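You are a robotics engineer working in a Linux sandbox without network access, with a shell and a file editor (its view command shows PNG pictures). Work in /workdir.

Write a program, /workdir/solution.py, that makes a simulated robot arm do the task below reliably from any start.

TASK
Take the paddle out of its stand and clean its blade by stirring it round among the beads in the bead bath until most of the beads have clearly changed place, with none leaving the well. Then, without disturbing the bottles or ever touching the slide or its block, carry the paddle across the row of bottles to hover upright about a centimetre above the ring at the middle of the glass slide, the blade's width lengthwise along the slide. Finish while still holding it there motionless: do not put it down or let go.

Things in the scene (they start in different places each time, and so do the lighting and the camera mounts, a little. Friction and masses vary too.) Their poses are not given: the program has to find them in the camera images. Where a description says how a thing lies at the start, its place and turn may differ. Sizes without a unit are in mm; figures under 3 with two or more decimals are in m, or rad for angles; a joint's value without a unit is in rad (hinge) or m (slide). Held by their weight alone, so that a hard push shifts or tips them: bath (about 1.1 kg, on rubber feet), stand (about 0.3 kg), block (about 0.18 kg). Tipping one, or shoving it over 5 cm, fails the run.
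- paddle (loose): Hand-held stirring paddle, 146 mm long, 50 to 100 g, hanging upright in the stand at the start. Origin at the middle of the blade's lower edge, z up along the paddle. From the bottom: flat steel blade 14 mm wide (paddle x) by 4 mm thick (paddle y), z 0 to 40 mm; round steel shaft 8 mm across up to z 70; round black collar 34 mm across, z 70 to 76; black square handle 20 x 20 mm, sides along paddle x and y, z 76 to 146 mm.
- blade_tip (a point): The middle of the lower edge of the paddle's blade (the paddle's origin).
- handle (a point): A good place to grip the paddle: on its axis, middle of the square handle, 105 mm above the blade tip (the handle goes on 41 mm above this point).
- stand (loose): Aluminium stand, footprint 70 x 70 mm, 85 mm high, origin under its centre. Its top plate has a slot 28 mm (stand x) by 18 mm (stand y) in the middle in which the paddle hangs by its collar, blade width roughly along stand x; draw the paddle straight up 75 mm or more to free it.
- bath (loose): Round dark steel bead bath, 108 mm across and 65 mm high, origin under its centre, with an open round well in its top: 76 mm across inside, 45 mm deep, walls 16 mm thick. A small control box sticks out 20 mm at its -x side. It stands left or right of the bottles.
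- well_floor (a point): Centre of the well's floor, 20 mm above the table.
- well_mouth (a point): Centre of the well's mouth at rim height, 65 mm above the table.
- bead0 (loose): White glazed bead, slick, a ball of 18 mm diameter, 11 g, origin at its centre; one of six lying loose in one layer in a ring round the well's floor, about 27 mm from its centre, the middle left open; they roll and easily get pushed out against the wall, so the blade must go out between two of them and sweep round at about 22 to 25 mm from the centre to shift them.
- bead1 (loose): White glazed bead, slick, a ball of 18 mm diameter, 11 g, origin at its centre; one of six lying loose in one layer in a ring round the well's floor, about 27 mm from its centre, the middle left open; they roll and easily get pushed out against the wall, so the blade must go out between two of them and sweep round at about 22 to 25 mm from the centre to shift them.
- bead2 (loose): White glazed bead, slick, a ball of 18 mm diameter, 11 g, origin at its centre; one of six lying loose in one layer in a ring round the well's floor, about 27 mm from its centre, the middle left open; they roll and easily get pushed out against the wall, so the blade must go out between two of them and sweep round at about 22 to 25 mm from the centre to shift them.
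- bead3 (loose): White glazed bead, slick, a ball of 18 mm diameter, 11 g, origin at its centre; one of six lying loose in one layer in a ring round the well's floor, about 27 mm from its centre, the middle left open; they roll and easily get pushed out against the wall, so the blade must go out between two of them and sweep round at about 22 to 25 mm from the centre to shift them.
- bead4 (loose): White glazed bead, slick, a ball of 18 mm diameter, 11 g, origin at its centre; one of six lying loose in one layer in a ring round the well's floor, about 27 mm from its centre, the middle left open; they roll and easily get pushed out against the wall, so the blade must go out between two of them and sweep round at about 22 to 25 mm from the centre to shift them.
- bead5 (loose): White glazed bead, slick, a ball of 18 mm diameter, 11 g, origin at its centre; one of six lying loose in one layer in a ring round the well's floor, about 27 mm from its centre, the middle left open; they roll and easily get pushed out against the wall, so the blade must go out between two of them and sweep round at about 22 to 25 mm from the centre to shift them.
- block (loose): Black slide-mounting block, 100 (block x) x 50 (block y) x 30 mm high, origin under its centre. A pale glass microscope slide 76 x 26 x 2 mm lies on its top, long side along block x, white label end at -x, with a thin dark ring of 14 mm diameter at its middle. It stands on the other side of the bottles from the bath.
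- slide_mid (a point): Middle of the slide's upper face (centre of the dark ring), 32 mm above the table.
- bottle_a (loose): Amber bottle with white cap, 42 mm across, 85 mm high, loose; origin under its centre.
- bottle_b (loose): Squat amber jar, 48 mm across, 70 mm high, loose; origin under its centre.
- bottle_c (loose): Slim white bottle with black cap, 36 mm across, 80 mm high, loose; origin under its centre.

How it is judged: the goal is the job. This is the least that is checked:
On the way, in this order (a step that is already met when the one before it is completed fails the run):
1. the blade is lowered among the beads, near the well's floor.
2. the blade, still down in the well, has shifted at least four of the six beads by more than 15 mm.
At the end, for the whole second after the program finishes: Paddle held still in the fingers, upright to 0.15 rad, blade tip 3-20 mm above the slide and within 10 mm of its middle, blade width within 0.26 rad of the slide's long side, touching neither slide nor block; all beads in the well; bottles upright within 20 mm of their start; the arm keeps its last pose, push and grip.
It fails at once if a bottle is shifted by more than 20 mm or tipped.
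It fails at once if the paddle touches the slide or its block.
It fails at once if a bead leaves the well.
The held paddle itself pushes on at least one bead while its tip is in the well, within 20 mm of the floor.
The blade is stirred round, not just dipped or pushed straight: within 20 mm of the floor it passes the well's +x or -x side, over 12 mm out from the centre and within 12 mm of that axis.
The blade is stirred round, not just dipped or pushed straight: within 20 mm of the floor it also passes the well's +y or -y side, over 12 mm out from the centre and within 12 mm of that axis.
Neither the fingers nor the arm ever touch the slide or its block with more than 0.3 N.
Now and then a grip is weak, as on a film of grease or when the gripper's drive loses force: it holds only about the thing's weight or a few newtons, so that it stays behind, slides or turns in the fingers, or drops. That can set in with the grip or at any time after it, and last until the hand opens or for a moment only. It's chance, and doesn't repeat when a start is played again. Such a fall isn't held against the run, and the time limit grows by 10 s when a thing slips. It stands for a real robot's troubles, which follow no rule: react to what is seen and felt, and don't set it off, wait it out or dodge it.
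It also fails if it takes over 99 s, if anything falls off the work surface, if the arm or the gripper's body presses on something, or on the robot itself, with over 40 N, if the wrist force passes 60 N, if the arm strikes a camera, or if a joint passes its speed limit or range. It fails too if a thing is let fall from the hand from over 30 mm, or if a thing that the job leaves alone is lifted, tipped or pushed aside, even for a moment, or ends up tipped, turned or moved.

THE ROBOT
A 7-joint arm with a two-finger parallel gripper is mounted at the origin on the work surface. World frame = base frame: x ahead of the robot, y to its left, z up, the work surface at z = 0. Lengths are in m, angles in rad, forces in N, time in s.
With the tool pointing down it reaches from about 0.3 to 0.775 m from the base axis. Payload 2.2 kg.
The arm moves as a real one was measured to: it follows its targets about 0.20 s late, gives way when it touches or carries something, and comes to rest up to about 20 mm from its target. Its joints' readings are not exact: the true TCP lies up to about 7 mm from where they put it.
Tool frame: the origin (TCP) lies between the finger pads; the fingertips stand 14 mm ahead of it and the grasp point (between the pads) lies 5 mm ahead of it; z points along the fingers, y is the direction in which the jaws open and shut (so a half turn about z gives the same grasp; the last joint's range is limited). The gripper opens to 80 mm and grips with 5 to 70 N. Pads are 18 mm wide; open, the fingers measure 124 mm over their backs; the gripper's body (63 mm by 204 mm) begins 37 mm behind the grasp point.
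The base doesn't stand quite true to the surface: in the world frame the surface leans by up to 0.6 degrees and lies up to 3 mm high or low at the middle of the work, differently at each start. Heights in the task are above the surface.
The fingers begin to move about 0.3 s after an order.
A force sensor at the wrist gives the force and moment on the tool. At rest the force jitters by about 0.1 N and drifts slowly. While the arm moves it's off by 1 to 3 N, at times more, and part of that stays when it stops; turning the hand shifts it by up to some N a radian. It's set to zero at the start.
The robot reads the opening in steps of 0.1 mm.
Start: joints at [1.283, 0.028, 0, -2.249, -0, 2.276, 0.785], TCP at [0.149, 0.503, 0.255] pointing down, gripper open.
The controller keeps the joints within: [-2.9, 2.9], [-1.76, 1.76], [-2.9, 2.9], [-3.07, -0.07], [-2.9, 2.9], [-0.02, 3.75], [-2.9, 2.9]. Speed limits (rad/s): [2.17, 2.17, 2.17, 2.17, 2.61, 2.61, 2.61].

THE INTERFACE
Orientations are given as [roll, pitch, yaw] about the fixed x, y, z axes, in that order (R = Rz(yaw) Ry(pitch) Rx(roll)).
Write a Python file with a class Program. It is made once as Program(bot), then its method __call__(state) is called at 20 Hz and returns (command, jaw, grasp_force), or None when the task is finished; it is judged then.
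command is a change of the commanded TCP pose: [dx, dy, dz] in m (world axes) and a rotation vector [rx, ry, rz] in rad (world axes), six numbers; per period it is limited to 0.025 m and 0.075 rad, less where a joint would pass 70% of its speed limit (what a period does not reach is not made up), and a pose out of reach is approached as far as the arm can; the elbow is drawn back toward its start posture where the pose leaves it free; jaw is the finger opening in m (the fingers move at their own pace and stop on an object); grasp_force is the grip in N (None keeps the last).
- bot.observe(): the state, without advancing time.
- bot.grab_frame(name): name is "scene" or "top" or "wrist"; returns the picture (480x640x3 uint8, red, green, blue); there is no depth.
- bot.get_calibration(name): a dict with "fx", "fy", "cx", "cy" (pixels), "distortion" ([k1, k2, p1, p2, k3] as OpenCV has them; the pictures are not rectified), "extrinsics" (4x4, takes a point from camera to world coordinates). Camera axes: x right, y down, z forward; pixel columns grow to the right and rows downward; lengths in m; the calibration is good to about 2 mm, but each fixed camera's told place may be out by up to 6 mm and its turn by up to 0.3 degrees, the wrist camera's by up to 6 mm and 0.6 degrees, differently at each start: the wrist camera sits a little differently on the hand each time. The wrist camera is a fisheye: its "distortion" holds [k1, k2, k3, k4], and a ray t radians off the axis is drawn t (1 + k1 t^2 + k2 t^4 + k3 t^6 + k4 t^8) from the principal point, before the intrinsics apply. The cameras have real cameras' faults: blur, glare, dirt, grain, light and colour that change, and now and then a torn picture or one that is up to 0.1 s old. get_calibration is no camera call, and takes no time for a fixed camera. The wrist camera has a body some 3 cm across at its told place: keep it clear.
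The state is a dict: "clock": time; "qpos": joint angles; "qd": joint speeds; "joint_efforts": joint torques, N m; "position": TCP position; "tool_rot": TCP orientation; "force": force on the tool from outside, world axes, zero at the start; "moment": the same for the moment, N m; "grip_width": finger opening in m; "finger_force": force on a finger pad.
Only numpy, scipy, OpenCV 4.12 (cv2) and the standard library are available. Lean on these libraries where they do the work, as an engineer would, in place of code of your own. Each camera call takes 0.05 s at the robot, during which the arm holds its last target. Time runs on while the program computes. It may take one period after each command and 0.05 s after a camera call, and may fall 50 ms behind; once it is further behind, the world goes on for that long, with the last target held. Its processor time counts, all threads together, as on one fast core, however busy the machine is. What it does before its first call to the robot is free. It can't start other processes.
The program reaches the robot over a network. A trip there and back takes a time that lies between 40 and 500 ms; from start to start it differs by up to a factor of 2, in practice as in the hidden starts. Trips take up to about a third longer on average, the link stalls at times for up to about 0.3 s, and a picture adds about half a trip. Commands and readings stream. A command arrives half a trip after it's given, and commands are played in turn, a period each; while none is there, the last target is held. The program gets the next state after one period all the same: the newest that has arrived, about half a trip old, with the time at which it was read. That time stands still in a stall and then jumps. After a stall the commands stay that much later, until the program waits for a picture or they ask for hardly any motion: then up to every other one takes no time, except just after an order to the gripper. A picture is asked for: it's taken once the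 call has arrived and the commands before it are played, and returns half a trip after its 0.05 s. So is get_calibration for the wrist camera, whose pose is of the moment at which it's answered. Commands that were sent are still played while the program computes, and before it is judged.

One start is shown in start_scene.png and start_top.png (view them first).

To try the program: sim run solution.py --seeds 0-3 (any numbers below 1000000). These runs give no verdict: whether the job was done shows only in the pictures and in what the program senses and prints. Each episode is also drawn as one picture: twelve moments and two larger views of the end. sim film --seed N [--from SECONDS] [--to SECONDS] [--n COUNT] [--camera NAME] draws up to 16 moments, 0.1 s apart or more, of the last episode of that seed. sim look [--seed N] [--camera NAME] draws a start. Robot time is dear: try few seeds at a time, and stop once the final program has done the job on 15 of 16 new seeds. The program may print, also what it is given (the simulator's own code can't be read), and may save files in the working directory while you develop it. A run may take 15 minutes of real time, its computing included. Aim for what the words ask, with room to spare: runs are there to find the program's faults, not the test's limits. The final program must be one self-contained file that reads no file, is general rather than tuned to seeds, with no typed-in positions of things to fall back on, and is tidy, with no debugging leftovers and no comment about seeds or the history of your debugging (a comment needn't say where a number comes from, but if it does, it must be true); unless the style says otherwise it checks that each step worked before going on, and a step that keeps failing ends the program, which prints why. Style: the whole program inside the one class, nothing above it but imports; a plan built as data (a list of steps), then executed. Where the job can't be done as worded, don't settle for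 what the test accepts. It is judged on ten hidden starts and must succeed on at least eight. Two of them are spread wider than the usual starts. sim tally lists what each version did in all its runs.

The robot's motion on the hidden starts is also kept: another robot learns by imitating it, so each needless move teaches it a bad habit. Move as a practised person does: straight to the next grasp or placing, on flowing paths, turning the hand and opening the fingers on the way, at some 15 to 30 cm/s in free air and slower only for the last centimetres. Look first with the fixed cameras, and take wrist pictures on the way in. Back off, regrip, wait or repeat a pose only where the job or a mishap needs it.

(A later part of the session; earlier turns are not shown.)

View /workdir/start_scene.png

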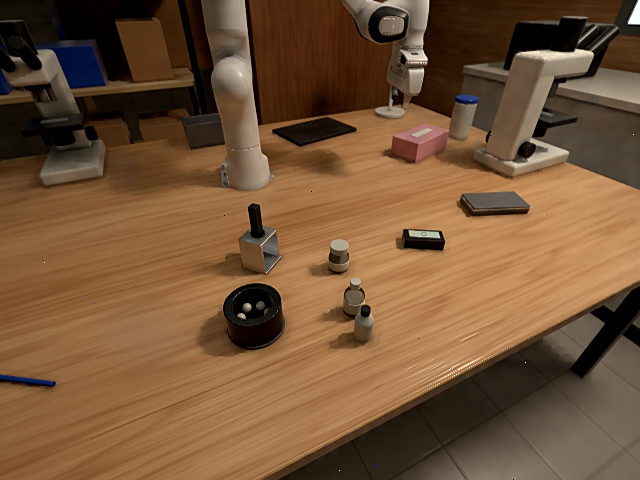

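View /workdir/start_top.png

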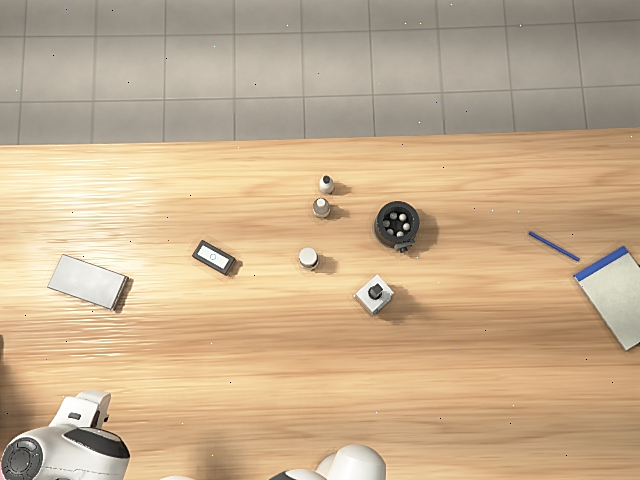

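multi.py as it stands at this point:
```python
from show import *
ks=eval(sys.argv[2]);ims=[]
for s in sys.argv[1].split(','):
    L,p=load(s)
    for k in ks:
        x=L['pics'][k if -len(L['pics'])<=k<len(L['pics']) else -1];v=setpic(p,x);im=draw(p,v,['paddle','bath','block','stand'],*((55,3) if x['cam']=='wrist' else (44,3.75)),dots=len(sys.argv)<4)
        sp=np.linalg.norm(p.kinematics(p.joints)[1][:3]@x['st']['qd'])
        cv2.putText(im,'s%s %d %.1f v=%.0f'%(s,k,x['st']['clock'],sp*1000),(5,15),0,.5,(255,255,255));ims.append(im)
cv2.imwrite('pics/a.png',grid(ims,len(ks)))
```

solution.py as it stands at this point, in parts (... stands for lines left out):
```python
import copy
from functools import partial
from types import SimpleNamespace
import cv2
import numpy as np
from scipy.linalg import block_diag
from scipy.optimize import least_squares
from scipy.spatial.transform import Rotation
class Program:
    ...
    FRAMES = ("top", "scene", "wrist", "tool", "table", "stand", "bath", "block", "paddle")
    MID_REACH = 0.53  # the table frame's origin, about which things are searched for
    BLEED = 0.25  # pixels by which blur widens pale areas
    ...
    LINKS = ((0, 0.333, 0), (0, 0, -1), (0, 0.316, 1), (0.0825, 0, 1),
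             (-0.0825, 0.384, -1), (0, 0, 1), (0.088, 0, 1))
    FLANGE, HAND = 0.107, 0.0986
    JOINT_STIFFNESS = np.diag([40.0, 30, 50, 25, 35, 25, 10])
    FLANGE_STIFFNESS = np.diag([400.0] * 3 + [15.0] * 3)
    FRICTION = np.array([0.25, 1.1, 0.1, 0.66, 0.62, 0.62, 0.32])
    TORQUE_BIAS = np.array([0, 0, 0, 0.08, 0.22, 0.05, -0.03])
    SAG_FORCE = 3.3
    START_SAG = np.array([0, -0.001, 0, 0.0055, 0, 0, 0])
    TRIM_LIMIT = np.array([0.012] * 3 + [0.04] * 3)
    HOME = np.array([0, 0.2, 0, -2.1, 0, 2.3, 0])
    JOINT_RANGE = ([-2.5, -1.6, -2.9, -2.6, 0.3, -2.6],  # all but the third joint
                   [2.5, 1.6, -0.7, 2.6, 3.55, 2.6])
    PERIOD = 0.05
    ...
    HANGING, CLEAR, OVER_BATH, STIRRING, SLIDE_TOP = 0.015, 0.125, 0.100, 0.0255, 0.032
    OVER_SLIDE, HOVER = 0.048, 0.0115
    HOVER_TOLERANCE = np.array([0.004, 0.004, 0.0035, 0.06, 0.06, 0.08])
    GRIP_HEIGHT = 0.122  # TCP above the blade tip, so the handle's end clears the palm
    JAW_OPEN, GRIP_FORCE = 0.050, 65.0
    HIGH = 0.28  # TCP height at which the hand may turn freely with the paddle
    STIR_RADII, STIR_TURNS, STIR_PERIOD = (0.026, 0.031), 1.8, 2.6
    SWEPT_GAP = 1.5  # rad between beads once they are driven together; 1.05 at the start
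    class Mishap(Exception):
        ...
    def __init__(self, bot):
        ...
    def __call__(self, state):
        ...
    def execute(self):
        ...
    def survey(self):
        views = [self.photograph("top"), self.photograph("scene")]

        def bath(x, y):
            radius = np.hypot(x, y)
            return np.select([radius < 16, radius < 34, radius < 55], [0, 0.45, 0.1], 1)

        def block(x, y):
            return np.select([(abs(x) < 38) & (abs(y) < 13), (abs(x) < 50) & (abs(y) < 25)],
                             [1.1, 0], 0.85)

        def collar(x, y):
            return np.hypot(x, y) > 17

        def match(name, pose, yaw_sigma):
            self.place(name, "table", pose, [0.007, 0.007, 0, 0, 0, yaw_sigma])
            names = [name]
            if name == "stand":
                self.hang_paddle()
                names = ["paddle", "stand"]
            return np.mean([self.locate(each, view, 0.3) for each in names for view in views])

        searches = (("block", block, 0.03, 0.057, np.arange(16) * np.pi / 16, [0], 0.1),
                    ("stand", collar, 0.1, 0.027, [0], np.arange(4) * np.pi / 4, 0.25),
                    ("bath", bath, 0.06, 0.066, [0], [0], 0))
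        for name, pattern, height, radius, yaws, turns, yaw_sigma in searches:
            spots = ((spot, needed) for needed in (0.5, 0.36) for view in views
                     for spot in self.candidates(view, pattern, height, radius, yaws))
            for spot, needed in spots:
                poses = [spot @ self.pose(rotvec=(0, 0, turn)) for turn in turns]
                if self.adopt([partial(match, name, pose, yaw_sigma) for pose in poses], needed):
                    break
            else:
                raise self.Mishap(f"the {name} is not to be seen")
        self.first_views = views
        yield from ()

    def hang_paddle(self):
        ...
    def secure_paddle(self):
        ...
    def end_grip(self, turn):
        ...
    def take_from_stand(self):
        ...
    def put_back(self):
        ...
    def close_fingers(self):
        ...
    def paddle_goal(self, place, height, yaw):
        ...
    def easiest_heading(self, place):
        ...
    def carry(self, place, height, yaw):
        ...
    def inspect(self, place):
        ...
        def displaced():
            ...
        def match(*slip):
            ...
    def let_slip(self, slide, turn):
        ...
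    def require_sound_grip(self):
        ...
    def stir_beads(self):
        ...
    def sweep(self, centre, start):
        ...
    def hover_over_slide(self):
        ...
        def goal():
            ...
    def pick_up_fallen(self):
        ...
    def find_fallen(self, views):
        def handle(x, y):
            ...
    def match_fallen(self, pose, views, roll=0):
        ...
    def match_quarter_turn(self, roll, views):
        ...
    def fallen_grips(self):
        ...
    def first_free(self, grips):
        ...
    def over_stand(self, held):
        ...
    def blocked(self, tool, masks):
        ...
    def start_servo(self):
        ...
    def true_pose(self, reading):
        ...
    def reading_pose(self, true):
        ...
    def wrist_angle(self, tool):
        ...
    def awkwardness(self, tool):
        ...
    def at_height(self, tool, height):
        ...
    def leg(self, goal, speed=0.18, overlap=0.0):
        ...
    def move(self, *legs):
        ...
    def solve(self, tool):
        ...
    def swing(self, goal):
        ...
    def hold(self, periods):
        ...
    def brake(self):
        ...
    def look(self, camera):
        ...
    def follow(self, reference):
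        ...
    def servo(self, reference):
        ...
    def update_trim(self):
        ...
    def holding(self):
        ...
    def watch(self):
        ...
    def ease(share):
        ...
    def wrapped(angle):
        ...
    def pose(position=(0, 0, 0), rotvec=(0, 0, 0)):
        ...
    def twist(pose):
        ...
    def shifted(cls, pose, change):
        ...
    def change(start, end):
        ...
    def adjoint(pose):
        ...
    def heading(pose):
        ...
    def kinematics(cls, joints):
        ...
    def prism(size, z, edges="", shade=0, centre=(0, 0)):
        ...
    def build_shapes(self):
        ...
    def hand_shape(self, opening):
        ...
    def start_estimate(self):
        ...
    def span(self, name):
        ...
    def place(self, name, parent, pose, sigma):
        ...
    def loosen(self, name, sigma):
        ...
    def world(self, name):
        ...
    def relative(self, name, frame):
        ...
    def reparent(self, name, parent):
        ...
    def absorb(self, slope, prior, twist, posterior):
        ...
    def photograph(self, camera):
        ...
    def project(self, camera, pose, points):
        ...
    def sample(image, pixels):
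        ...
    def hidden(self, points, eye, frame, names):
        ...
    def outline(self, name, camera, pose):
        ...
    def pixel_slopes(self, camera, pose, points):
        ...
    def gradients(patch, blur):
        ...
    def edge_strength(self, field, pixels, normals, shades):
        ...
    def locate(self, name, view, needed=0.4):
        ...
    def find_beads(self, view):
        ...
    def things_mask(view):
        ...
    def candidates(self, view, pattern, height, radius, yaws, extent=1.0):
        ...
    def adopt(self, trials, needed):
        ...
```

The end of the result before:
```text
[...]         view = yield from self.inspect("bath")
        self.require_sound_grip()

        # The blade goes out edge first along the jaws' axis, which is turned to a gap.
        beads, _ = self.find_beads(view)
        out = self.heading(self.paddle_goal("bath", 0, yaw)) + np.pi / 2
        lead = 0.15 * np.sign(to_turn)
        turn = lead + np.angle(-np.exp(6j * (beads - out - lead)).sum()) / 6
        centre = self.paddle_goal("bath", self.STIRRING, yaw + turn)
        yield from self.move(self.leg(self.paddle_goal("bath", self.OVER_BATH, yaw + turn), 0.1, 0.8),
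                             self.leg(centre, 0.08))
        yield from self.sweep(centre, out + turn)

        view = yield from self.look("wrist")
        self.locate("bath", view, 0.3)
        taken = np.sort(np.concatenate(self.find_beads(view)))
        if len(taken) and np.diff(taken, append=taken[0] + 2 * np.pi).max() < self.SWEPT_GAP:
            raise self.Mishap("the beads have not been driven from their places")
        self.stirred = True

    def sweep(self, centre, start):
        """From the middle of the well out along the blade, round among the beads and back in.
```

```bash
cd /workdir; sed -i 's/        yield from ()$/        yield from ()  # an action like the others, but one that needs no motion/' p_plan.py; cat p_head.py p_const.py p_plan.py p_vis.py > solution.py; grep -E "^    def " solution.py | sed 's/(.*//' | sort | uniq -d; for f in $(grep -oP "^    def \K\w+" solution.py); do [ $(grep -cw $f solution.py) -lt 2 ] && echo unused $f; done; sed -n '300,345p;455,680p' solution.py
```

```bash
cd /workdir; sleep 2; sim run solution.py --seeds 100-107
```

```text
unused __init__
unused __call__
        """From the middle of the well out along the blade, round among the beads and back in.

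        The beads press the soft arm inward, so the path asked for is wider than the one made,
        most of all where the blade's face slants outward and would pin a bead to the wall.
        """
        centre, rate = self.reading_pose(centre), 2 * np.pi / self.STIR_PERIOD
        circling = self.STIR_TURNS * self.STIR_PERIOD
        times = np.arange(0, circling + 1.5, self.PERIOD) + self.PERIOD
        pace = self.ease((times - 0.55) / 0.6) - self.ease((times - 0.55 - circling) / 0.6)
        angles = np.cumsum(pace) * rate * self.PERIOD
        outward = self.ease(times / 0.8) * self.ease((times[-1] - times) / 0.7)
        least, most = self.STIR_RADII
        radii = least + (most - least) * np.sin(angles + 0.45) ** 2
        path = outward * radii * np.exp(1j * (start + angles))
        for point in path:
            yield from self.follow(self.shifted(centre, np.array([point.real, point.imag, 0, 0, 0, 0])))

    def hover_over_slide(self):
        yaw = self.easiest_heading("block")
        yield from self.carry("block", self.SLIDE_TOP + self.OVER_SLIDE, yaw)
        yield from self.inspect("block")
        # A paddle that gave way unnoticed may have done so among the beads.
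        self.stirred = self.paddle == "held"
        self.require_sound_grip()

        def goal():
            return self.paddle_goal("block", self.SLIDE_TOP + self.HOVER, self.easiest_heading("block"))

        for _ in range(4):
            yield from self.move(self.leg(goal(), 0.045))
            yield from self.hold(6)
            yield from self.inspect("block")
            self.require_sound_grip()
            miss = self.change(goal() @ self.map.pose["paddle"], self.world("paddle")[0])
            if (np.abs(miss) < self.HOVER_TOLERANCE).all():
                print(f"Holding the blade {1000 * (self.HOVER + miss[2]):.1f} mm above the slide, "
                      f"{1000 * np.hypot(*miss[:2]):.1f} mm from the ring's centre.")
                return
        raise self.Mishap("the blade does not settle over the ring")

    # ------------------------------------------------------------------ a fallen paddle

    def pick_up_fallen(self):
        """Take the paddle as it lies or leans, and bring it upright over the stand."""
        self.jaw = self.JAW_OPEN
        raised = self.at_height(self.true_pose(self.reference), self.HIGH)
        self.posture = np.array(self.bot.observe()["qpos"])
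        self.reference = self.kinematics(self.posture)[0]
        self.sliding, self.trim, self.history = np.zeros(7), np.zeros(6), []
        self.stride, self.bumped = np.zeros(6), -np.inf
        self.commanded = self.kinematics(self.posture + self.START_SAG)[0]

    def true_pose(self, reading):
        return self.shifted(reading, self.kinematics(self.posture)[1] @ self.map.offsets)

    def reading_pose(self, true):
        return self.shifted(true, -self.kinematics(self.posture)[1] @ self.map.offsets)

    def wrist_angle(self, tool):
        """Roughly where the last joint stands for a pose with the tool pointing down."""
        return self.wrapped(np.arctan2(tool[1, 3], tool[0, 3]) - self.heading(tool) + np.pi / 4)

    def awkwardness(self, tool):
        angle = self.wrist_angle(tool)
        return abs(angle - self.wrist_angle(self.reference)) + 5 * max(abs(angle) - 1.9, 0)

    def at_height(self, tool, height):
        return self.shifted(tool, np.array([0, 0, height - tool[2, 3], 0, 0, 0]))

    def leg(self, goal, speed=0.18, overlap=0.0):
        """Part of a move: its end, its mean speed, and the share of it the next part overlaps."""
        return self.reading_pose(goal), speed, overlap

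    def move(self, *legs):
        """Play minimum-jerk legs, each setting in before the one ahead of it has ended."""
        start, pose, begin, parts = self.reference, self.reference, 0.0, []
        for goal, speed, overlap in legs:
            change = self.change(pose, goal)
            swing = abs(self.wrist_angle(goal) - self.wrist_angle(pose))
            distance, turn = np.linalg.norm(change[:3]), np.linalg.norm(change[3:])
            duration = max(distance / speed, 2.4 * distance ** 0.5, turn / 0.7, swing / 0.8,
                           1.2 * turn ** 0.5, self.PERIOD)
            parts.append((change, begin, duration))
            pose, begin = goal, begin + duration * (1 - overlap)
        end = max(begin + duration for _, begin, duration in parts)
        for time in np.arange(0, end, self.PERIOD) + self.PERIOD:
            pose = start
            for change, begin, duration in parts:
                pose = self.shifted(pose, change * self.ease((time - begin) / duration))
            yield from self.follow(pose)

    def solve(self, tool):
        """Joint angles for a pose with the elbow upright, or None if it is out of reach."""
        free, found = [0, 1, 3, 4, 5, 6], []
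        for last in (-1.8, 0, 1.8):
            guess = np.r_[np.arctan2(tool[1, 3], tool[0, 3]), self.HOME[1:6], last][free]
            fit = least_squares(
                lambda angles: self.change(tool, self.kinematics(np.insert(angles, 2, 0))[0]), guess,
                lambda angles: self.kinematics(np.insert(angles, 2, 0))[1][:, free],
                bounds=self.JOINT_RANGE, max_nfev=25)
            if fit.cost < 1e-7:
                found.append(np.insert(fit.x, 2, 0))
        return min(found, key=lambda joints: np.abs(joints - self.HOME).sum(), default=None)

    def swing(self, goal):
        """A large turn of the hand, high over the table, laid out in joint space."""
        start, end = self.posture, self.solve(self.reading_pose(goal))
        if end is None:
            raise self.Mishap("the hand cannot be turned as needed")
        travel = self.change(self.reference, goal)
        duration = max(np.abs(end - start).max() / 0.65, np.linalg.norm(travel[:3]) / 0.18,
                       np.linalg.norm(travel[3:]) / 0.65, 1.0)
        offset = self.change(self.kinematics(start)[0], self.reference)
        for share in self.ease(np.linspace(0, 1, round(duration / self.PERIOD))):
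            pose = self.kinematics(start + share * (end - start))[0]
            yield from self.follow(self.shifted(pose, (1 - share) * offset))

    def hold(self, periods):
        for _ in range(periods):
            yield from self.follow(self.reference)

    def brake(self):
        """Bring a broken-off move to a smooth stop."""
        stride = self.stride
        for share in np.linspace(1, 0, 7)[1:]:
            yield self.servo(self.shifted(self.reference, share * stride))

    def look(self, camera):
        yield from self.hold(3)
        return self.photograph(camera)

    def follow(self, reference):
        yield self.servo(reference)
        self.watch()

    def servo(self, reference):
        """One period of servoing to a pose, making up for joint friction, sag and drift."""
        self.stride, self.reference = self.change(self.reference, reference), reference
        self.update_trim()
        goal = self.shifted(reference, self.trim)
        self.history = self.history[-40:] + [(self.state["clock"], goal)]

        pose, jacobian = self.kinematics(self.posture)
        inverse = np.linalg.pinv(jacobian)
        elbow = -0.036 * self.posture[2] * (np.eye(7) - inverse @ jacobian)[:, 2]
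        step = inverse @ self.change(pose, goal) + elbow
        self.posture = self.posture + step
        self.sliding = np.clip(self.sliding + step / 0.002, -1, 1)
        flange = jacobian.copy()
        flange[:3] -= np.cross(jacobian[3:].T, self.HAND * pose[:3, 2]).T
        stiffness = self.JOINT_STIFFNESS + flange.T @ self.FLANGE_STIFFNESS @ flange
        weight = self.SAG_FORCE + 0.7 * self.holding()
        torque = self.FRICTION * self.sliding + self.TORQUE_BIAS + weight * jacobian[2]
        target = self.shifted(goal, jacobian @ np.linalg.solve(stiffness, torque))

        command = self.change(self.commanded, target)
        command /= max(1, np.linalg.norm(command[:3]) / 0.024, np.linalg.norm(command[3:]) / 0.072)
        self.commanded = self.shifted(self.commanded, command)
        return command, self.jaw, self.GRIP_FORCE

    def update_trim(self):
        """Learn the arm's offset from the goals it was given one response time ago."""
        if len(self.history) < 2 or self.state["clock"] == self.history[-1][0]:
            return
        measured = self.kinematics(self.state["qpos"])[0]
        clocks = np.array([clock for clock, _ in self.history])
        due = self.state["clock"] - (min(self.waits) - 0.05) / 1.3 - 0.24
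        older, then, newer = (self.history[min(np.searchsorted(clocks, due + lead), len(clocks) - 1)][1]
                              for lead in (-0.2, 0, 0.15))
        speed = np.linalg.norm(self.change(older, newer) * [1, 1, 1, 0.15, 0.15, 0.15]) / 0.35
        gain = 0.12 / (1 + (speed / 0.012) ** 2)
        self.trim += gain * (self.change(measured, then) - self.trim)
        self.trim = np.clip(self.trim, -self.TRIM_LIMIT, self.TRIM_LIMIT)

    def holding(self):
        return self.paddle in ("held", "slipped")

    def watch(self):
        if self.holding() and self.state["grip_width"] < 0.016:
            self.joints = self.state["qpos"]
            self.reparent("paddle", "table")
            if np.linalg.norm(self.relative("paddle", "stand")[0][:2, 3]) < 0.03:
                self.hang_paddle()
            else:
                self.paddle, self.lost_at = "fallen", self.world("paddle")[0][:2, 3]
            raise self.Mishap("the handle has left the fingers")
        if self.paddle == "held" and self.state["finger_force"] < 0.7 * self.GRIP_FORCE:
            self.paddle = "slipped"
            raise self.Mishap("the grip has lost its force")
        if np.linalg.norm(self.state["force"]) > 15 and self.state["clock"] > self.bumped + 1:
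            # Braking covers 2.5 strides: let it lead back to where the hand really is.
            self.stride = self.change(self.reference, self.kinematics(self.state["qpos"])[0]) / 2.5
            self.bumped = self.state["clock"]
            raise self.Mishap("the hand has run into something")

    @staticmethod
    def ease(share):
        share = np.clip(share, 0, 1)
        return share ** 3 * (10 - 15 * share + 6 * share ** 2)

    @staticmethod
    def wrapped(angle):
        return (angle + np.pi) % (2 * np.pi) - np.pi

    # ------------------------------------------------------------------ geometry

    @staticmethod
    def pose(position=(0, 0, 0), rotvec=(0, 0, 0)):
        pose = np.eye(4)
        pose[:3, :3] = cv2.Rodrigues(np.array(rotvec, float))[0]
        pose[:3, 3] = position
        return pose

    @staticmethod
    def twist(pose):
        return np.r_[pose[:3, 3], Rotation.from_matrix(pose[:3, :3]).as_rotvec()]

    @classmethod
    def shifted(cls, pose, change):
        """The pose moved by [dx, dy, dz, rx, ry, rz] in world axes."""
        moved = cls.pose(pose[:3, 3] + change[:3], change[3:])
        moved[:3, :3] = moved[:3, :3] @ pose[:3, :3]
        return moved

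    @staticmethod
    def change(start, end):
        """The inverse of shifted: what takes start to end."""
        turn = Rotation.from_matrix(end[:3, :3] @ start[:3, :3].T)
        return np.r_[end[:3, 3] - start[:3, 3], turn.as_rotvec()]

    @staticmethod
    def adjoint(pose):
        rot = pose[:3, :3]
        result = np.zeros((6, 6))
        result[:3, :3] = result[3:, 3:] = rot
        result[:3, 3:] = np.cross(pose[:3, 3], rot.T).T
        return result

    @staticmethod
    def heading(pose):
        return np.arctan2(pose[1, 0], pose[0, 0])

    @classmethod
    def kinematics(cls, joints):
        """TCP pose and its Jacobian in world axes."""
        frame, axes, origins = np.eye(4), [], []
        for (a, d, sa), angle in zip(cls.LINKS, joints):
            ca, c, s = 1 - abs(sa), np.cos(angle), np.sin(angle)
            frame = frame @ [[c, -s, 0, a], [s * ca, c * ca, -sa, -sa * d],
                             [s * sa, c * sa, ca, ca * d], [0, 0, 0, 1]]
            axes.append(frame[:3, 2])
            origins.append(frame[:3, 3])
        frame = frame @ cls.pose((0, 0, cls.FLANGE + cls.HAND), (0, 0, -np.pi / 4))
        axes = np.array(axes)
        return frame, np.vstack([np.cross(axes, frame[:3, 3] - origins).T, axes.T])

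    # ------------------------------------------------------------------ shapes

    @staticmethod
    def prism(size, z, edges="", shade=0, centre=(0, 0)):
        """A convex upright prism, in mm; size is a diameter or (length, width).

        edges: which are matched in pictures, of (t)op, (s)ides and (b)ottom.
        shade: -1 if darker than what lies round it, 1 if paler, 0 if either.
        """
        if np.isscalar(size):
            angles = np.arange(32) * np.pi / 16
            corners = size / 2 * np.c_[np.cos(angles), np.sin(angles)]
        else:
            corners = np.array([[1, -1], [1, 1], [-1, 1], [-1, -1]]) * size / 2
        corners, (low, high) = (corners + centre) / 1000, np.array(z) / 1000
        sides = np.roll(corners, -1, 0) - corners
```

```text
seed 100: ran (23.02 s, 0.75 s of it while the program computed)
  peaks (forces smoothed over 0.04 s; joint_speed as a share of its limit): {'wrist_N': 2.13, 'joint_speed': 0.36}
  printed:
    Holding the blade 10.6 mm above the slide, 2.2 mm from the ring's centre.
seed 101: ran (23.98 s, 0.48 s of it while the program computed)
  peaks (forces smoothed over 0.04 s; joint_speed as a share of its limit): {'wrist_N': 1.91, 'joint_speed': 0.44}
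  printed:
    Holding the blade 12.5 mm above the slide, 0.4 mm from the ring's centre.
seed 102: ran (25.94 s, 0.66 s of it while the program computed)
  peaks (forces smoothed over 0.04 s; joint_speed as a share of its limit): {'wrist_N': 1.99, 'joint_speed': 0.38}
  printed:
    Holding the blade 10.9 mm above the slide, 0.8 mm from the ring's centre.
seed 103: ran (29.02 s, 0.63 s of it while the program computed)
  peaks (forces smoothed over 0.04 s; joint_speed as a share of its limit): {'wrist_N': 2.01, 'joint_speed': 0.44}
  printed:
    Holding the blade 10.1 mm above the slide, 1.0 mm from the ring's centre.
seed 104: ran (25.72 s, 0.46 s of it while the program computed)
  peaks (forces smoothed over 0.04 s; joint_speed as a share of its limit): {'wrist_N': 2.09, 'joint_speed': 0.32}
  printed:
    Holding the blade 10.8 mm above the slide, 0.8 mm from the ring's centre.
seed 105: ran (26.25 s, 0.47 s of it while the program computed)
  peaks (forces smoothed over 0.04 s; joint_speed as a share of its limit): {'wrist_N': 2.12, 'joint_speed': 0.54}
  printed:
    Holding the blade 9.4 mm above the slide, 0.6 mm from the ring's centre.
seed 106: ran (24.76 s, 0.47 s of it while the program computed)
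  peaks (forces smoothed over 0.04 s; joint_speed as a share of its limit): {'wrist_N': 2.61, 'joint_speed': 0.57}
  printed:
    Holding the blade 9.7 mm above the slide, 0.8 mm from the ring's centre.
seed 107: ran (24.6 s, 0.58 s of it while the program computed)
  peaks (forces smoothed over 0.04 s; joint_speed as a share of its limit): {'wrist_N': 1.95, 'joint_speed': 0.44}
  printed:
    Holding the blade 10.5 mm above the slide, 1.9 mm from the ring's centre.
seed 100 drawn, picture: /workdir/pics/film_57_100.png
seed 101 drawn, picture: /workdir/pics/film_57_101.png
seed 102 drawn, picture: /workdir/pics/film_57_102.png
seed 103 drawn, picture: /workdir/pics/film_57_103.png
seed 104 drawn, picture: /workdir/pics/film_57_104.png
seed 105 drawn, picture: /workdir/pics/film_57_105.png
seed 106 drawn, picture: /workdir/pics/film_57_106.png
seed 107 drawn, picture: /workdir/pics/film_57_107.png
8 run
```

```bash
cd /workdir; cat > ends.py <<'E'
import cv2,sys,numpy as np,glob,os
T=[]
for s in sys.argv[1:]:
    im=cv2.imread(max(glob.glob(f'pics/film_*_{s}.png'),key=os.path.getmtime))
    w=cv2.resize(im[855:975,235:355],(300,300),interpolation=cv2.INTER_CUBIC);t=cv2.resize(im[820:1020,720:1120],(600,300),interpolation=cv2.INTER_CUBIC)
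    x=np.hstack([w,t]);cv2.putText(x,s,(5,20),0,.7,(255,255,255),2);T.append(x)
cv2.imwrite('pics/a.png',np.vstack([np.hstack(T[i:i+2]) for i in range(0,len(T),2)]))
E
python3 ends.py 100 101 102 103 104 105 106 107; grep -n "self.twist\|cls.twist" solution.py
```

View /workdir/pics/a.png

View /workdir/pics/film_57_103.png

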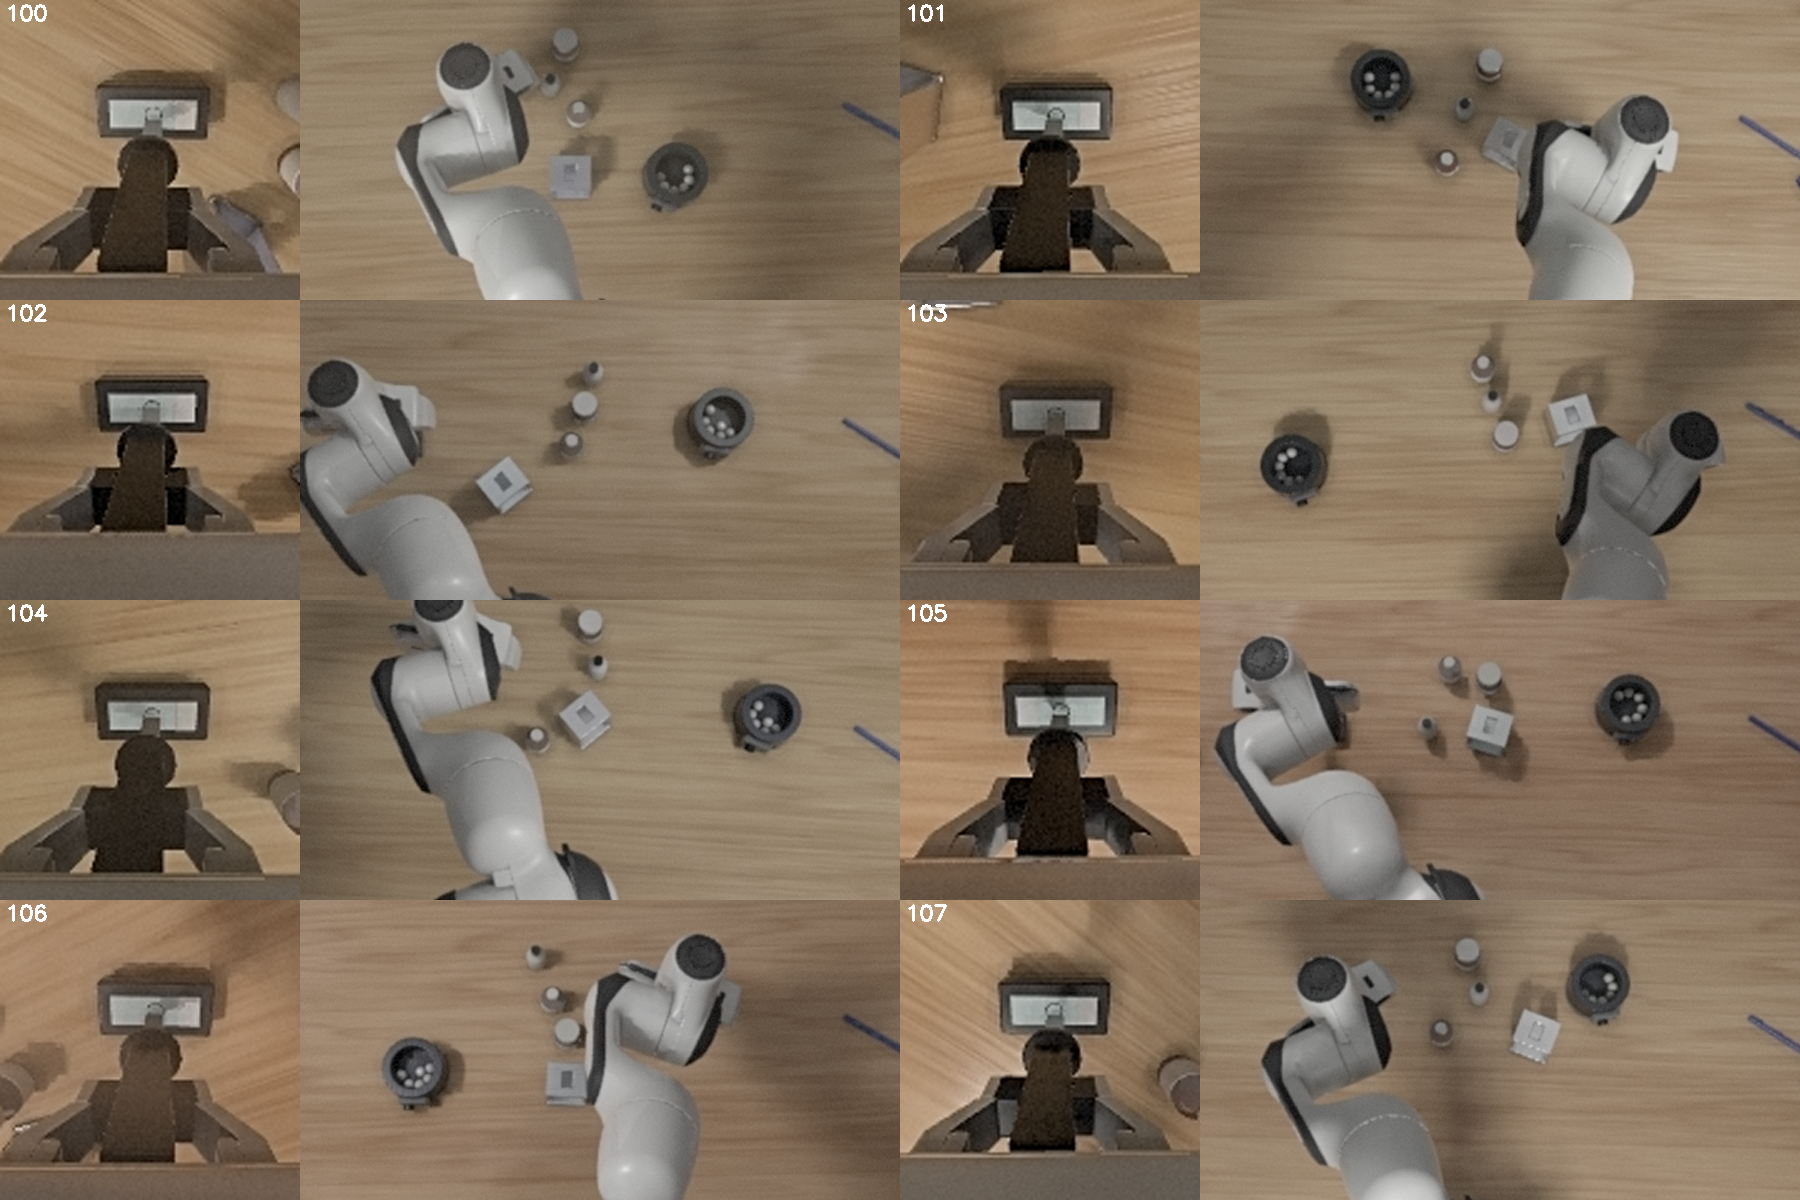

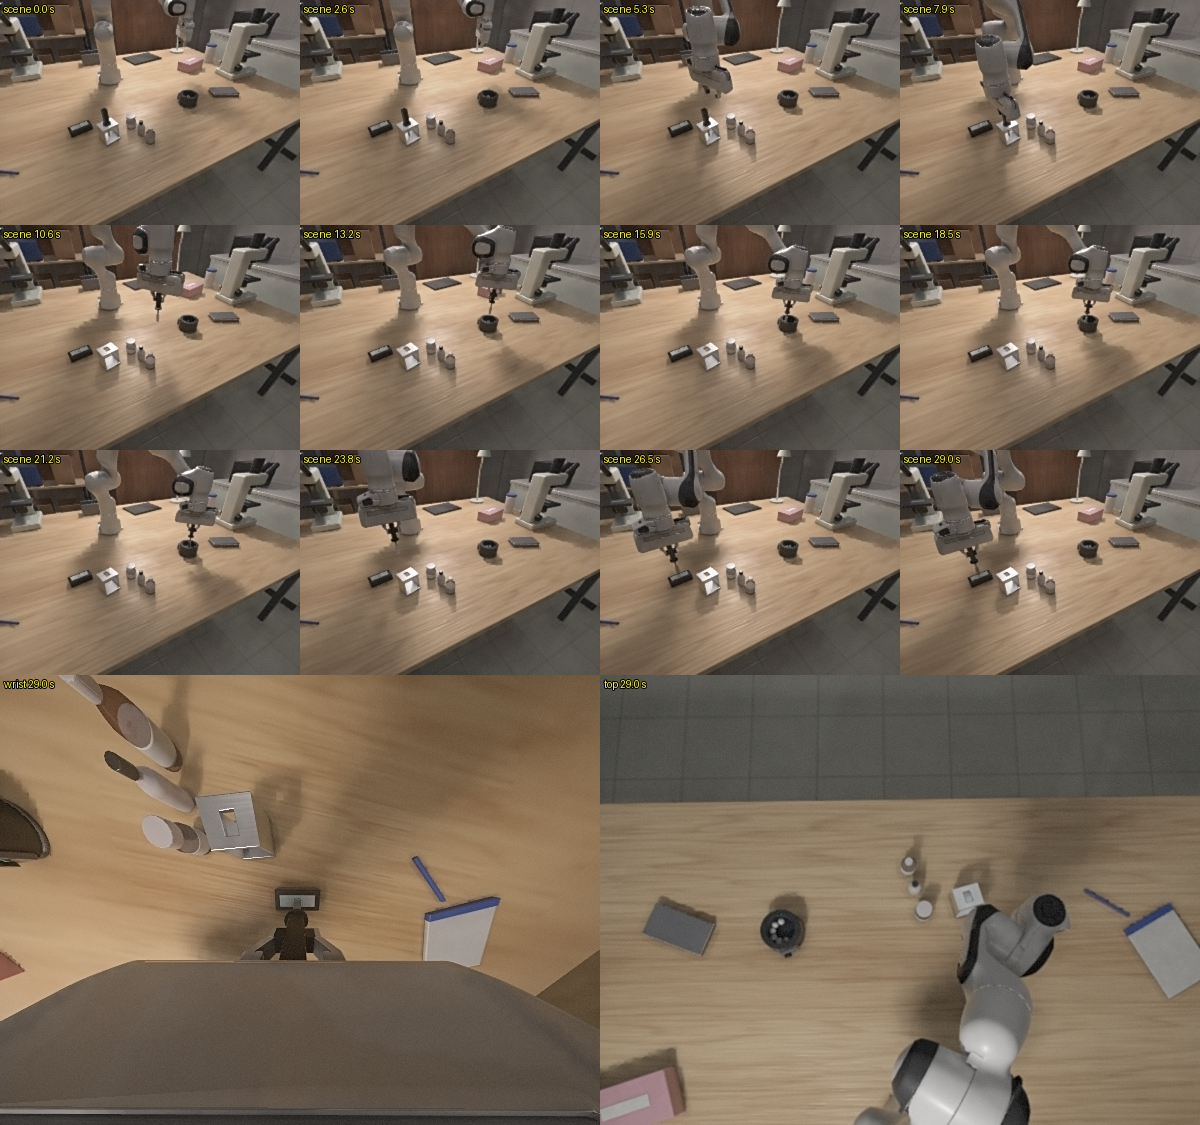

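```bash
cd /workdir; cp solution.py prev.py; python3 - <<'E'
s=open('p_vis.py').read()
a='''    @staticmethod
    def twist(pose):
        return np.r_[pose[:3, 3], Rotation.from_matrix(pose[:3, :3]).as_rotvec()]

'''
assert a in s;open('p_vis.py','w').write(s.replace(a,''))
E
cat p_head.py p_const.py p_plan.py p_vis.py > solution.py; diff prev.py solution.py; sim run solution.py --seeds 108-115 | grep -v drawn; python3 ends.py 108 109 110 111 112 113 114 115; sim tally; head -14 solution.py; grep -niE "seed|open\(|pickle|debug" solution.py
```

View /workdir/pics/a.png

```text
622,625d621
<     @staticmethod
<     def twist(pose):
<         return np.r_[pose[:3, 3], Rotation.from_matrix(pose[:3, :3]).as_rotvec()]
< 
seed 108: ran (25.67 s, 0.65 s of it while the program computed)
  peaks (forces smoothed over 0.04 s; joint_speed as a share of its limit): {'wrist_N': 2.29, 'joint_speed': 0.48}
  printed:
    Holding the blade 12.2 mm above the slide, 0.3 mm from the ring's centre.
seed 109: ran (28.9 s, 0.55 s of it while the program computed)
  peaks (forces smoothed over 0.04 s; joint_speed as a share of its limit): {'wrist_N': 2.33, 'joint_speed': 0.43}
  printed:
    7.0 s, stir the beads: the grip has lost its force
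    Holding the blade 12.5 mm above the slide, 1.2 mm from the ring's centre.
seed 110: ran (26.66 s, 0.76 s of it while the program computed)
  peaks (forces smoothed over 0.04 s; joint_speed as a share of its limit): {'wrist_N': 2.32, 'joint_speed': 0.52}
  printed:
    Holding the blade 8.9 mm above the slide, 1.0 mm from the ring's centre.
seed 111: ran (23.87 s, 0.44 s of it while the program computed)
  peaks (forces smoothed over 0.04 s; joint_speed as a share of its limit): {'wrist_N': 1.87, 'joint_speed': 0.44}
  printed:
    Holding the blade 10.0 mm above the slide, 0.6 mm from the ring's centre.
seed 112: ran (24.88 s, 0.42 s of it while the program computed)
  peaks (forces smoothed over 0.04 s; joint_speed as a share of its limit): {'wrist_N': 2.21, 'joint_speed': 0.47}
  printed:
    Holding the blade 11.1 mm above the slide, 1.1 mm from the ring's centre.
seed 113: ran (25.62 s, 0.41 s of it while the program computed)
  peaks (forces smoothed over 0.04 s; joint_speed as a share of its limit): {'wrist_N': 1.94, 'joint_speed': 0.45}
  printed:
    Holding the blade 9.5 mm above the slide, 0.3 mm from the ring's centre.
seed 114: ran (24.12 s, 0.92 s of it while the program computed)
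  peaks (forces smoothed over 0.04 s; joint_speed as a share of its limit): {'wrist_N': 2.75, 'joint_speed': 0.37}
  printed:
    Holding the blade 10.4 mm above the slide, 0.5 mm from the ring's centre.
seed 115: ran (25.14 s, 0.78 s of it while the program computed)
  peaks (forces smoothed over 0.04 s; joint_speed as a share of its limit): {'wrist_N': 2.24, 'joint_speed': 0.57}
  printed:
    Holding the blade 10.5 mm above the slide, 0.3 mm from the ring's centre.
8 run
versions 1-1: 1 runs
version 2, cap.py: 11 runs, on seeds 1-11; peak wrist force 0 N, highest fall 0 mm, largest shift of a thing to be left alone 0 mm
version 3, ex1.py: 1 runs, on seeds 4; peak wrist force 1 N, highest fall 0 mm, largest shift of a thing to be left alone 0 mm
version 4, dev.py: 5 runs, on seeds 0-4; peak wrist force 4 N, highest fall 0 mm, largest shift of a thing to be left alone 0 mm
version 5, dev.py: 4 runs, on seeds 2,5-7; peak wrist force 4 N, highest fall 0 mm, largest shift of a thing to be left alone 0 mm
version 6, dev.py: 8 runs, on seeds 8-15; peak wrist force 5 N, highest fall 0 mm, largest shift of a thing to be left alone 0 mm
version 7, dev.py: 4 runs, on seeds 9,11,13,15; peak wrist force 5 N, highest fall 0 mm, largest shift of a thing to be left alone 0 mm
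version 8, dev.py: 4 runs, on seeds 0-1,3-4; peak wrist force 7 N, highest fall 80 mm, largest shift of a thing to be left alone 0 mm
version 9, dev.py: 4 runs, on seeds 0,4,7-8; peak wrist force 8 N, highest fall 198 mm, largest shift of a thing to be left alone 0 mm
version 10, dev.py: 4 runs, on seeds 8-11; peak wrist force 4 N, highest fall 179 mm, largest shift of a thing to be left alone 80 mm
version 11, dev.py: 3 runs, on seeds 5-6,10; peak wrist force 4 N, highest fall 44 mm, largest shift of a thing to be left alone 1 mm
version 12, solution.py: 8 runs, on seeds 100-107; peak wrist force 3 N, highest fall 1 mm, largest shift of a thing to be left alone 0 mm
version 13, solution.py as it stands: 8 runs, on seeds 108-115; peak wrist force 3 N, highest fall 1 mm, largest shift of a thing to be left alone 0 mm
import copy
from functools import partial
from types import SimpleNamespace

import cv2
import numpy as np
from scipy.linalg import block_diag
from scipy.optimize import least_squares
from scipy.spatial.transform import Rotation


class Program:
    """Takes the paddle from its stand, stirs the beads with it and holds it over the slide.
```

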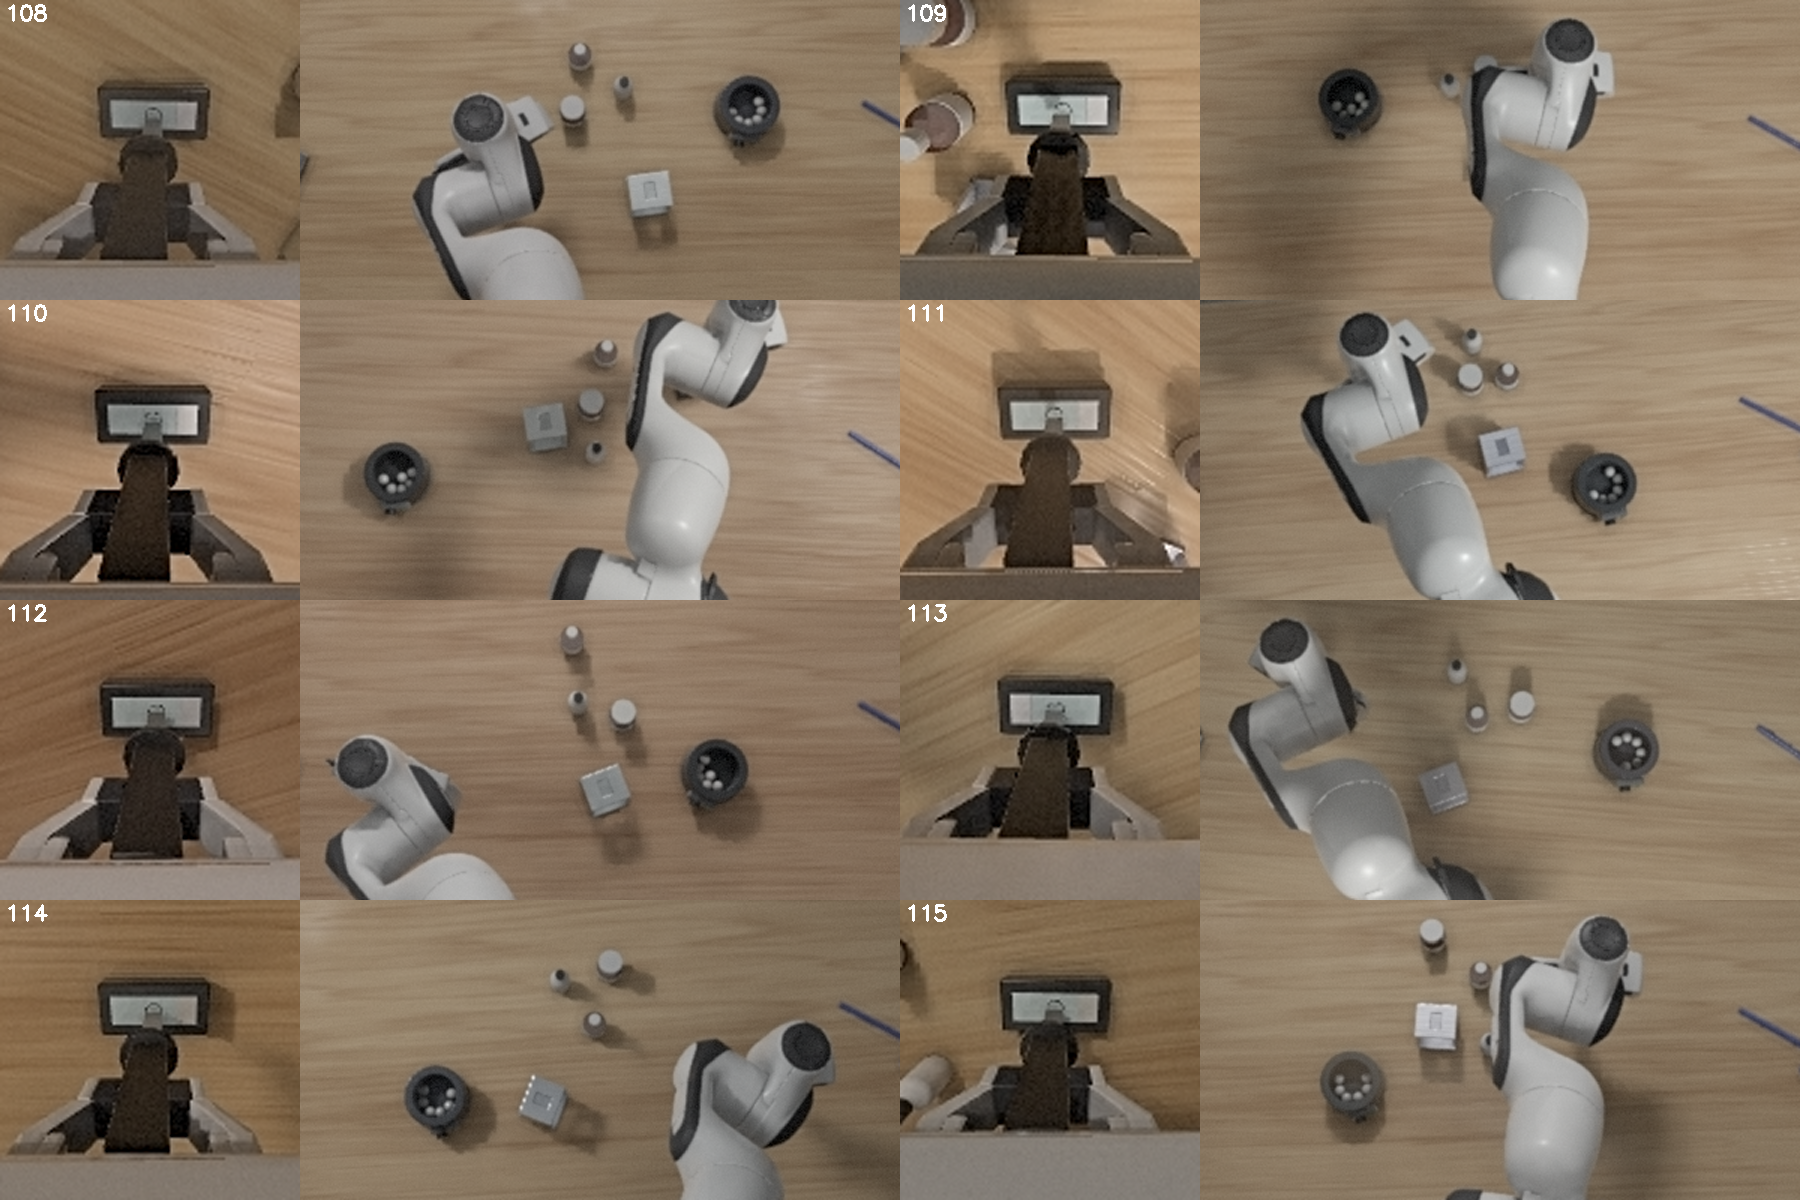

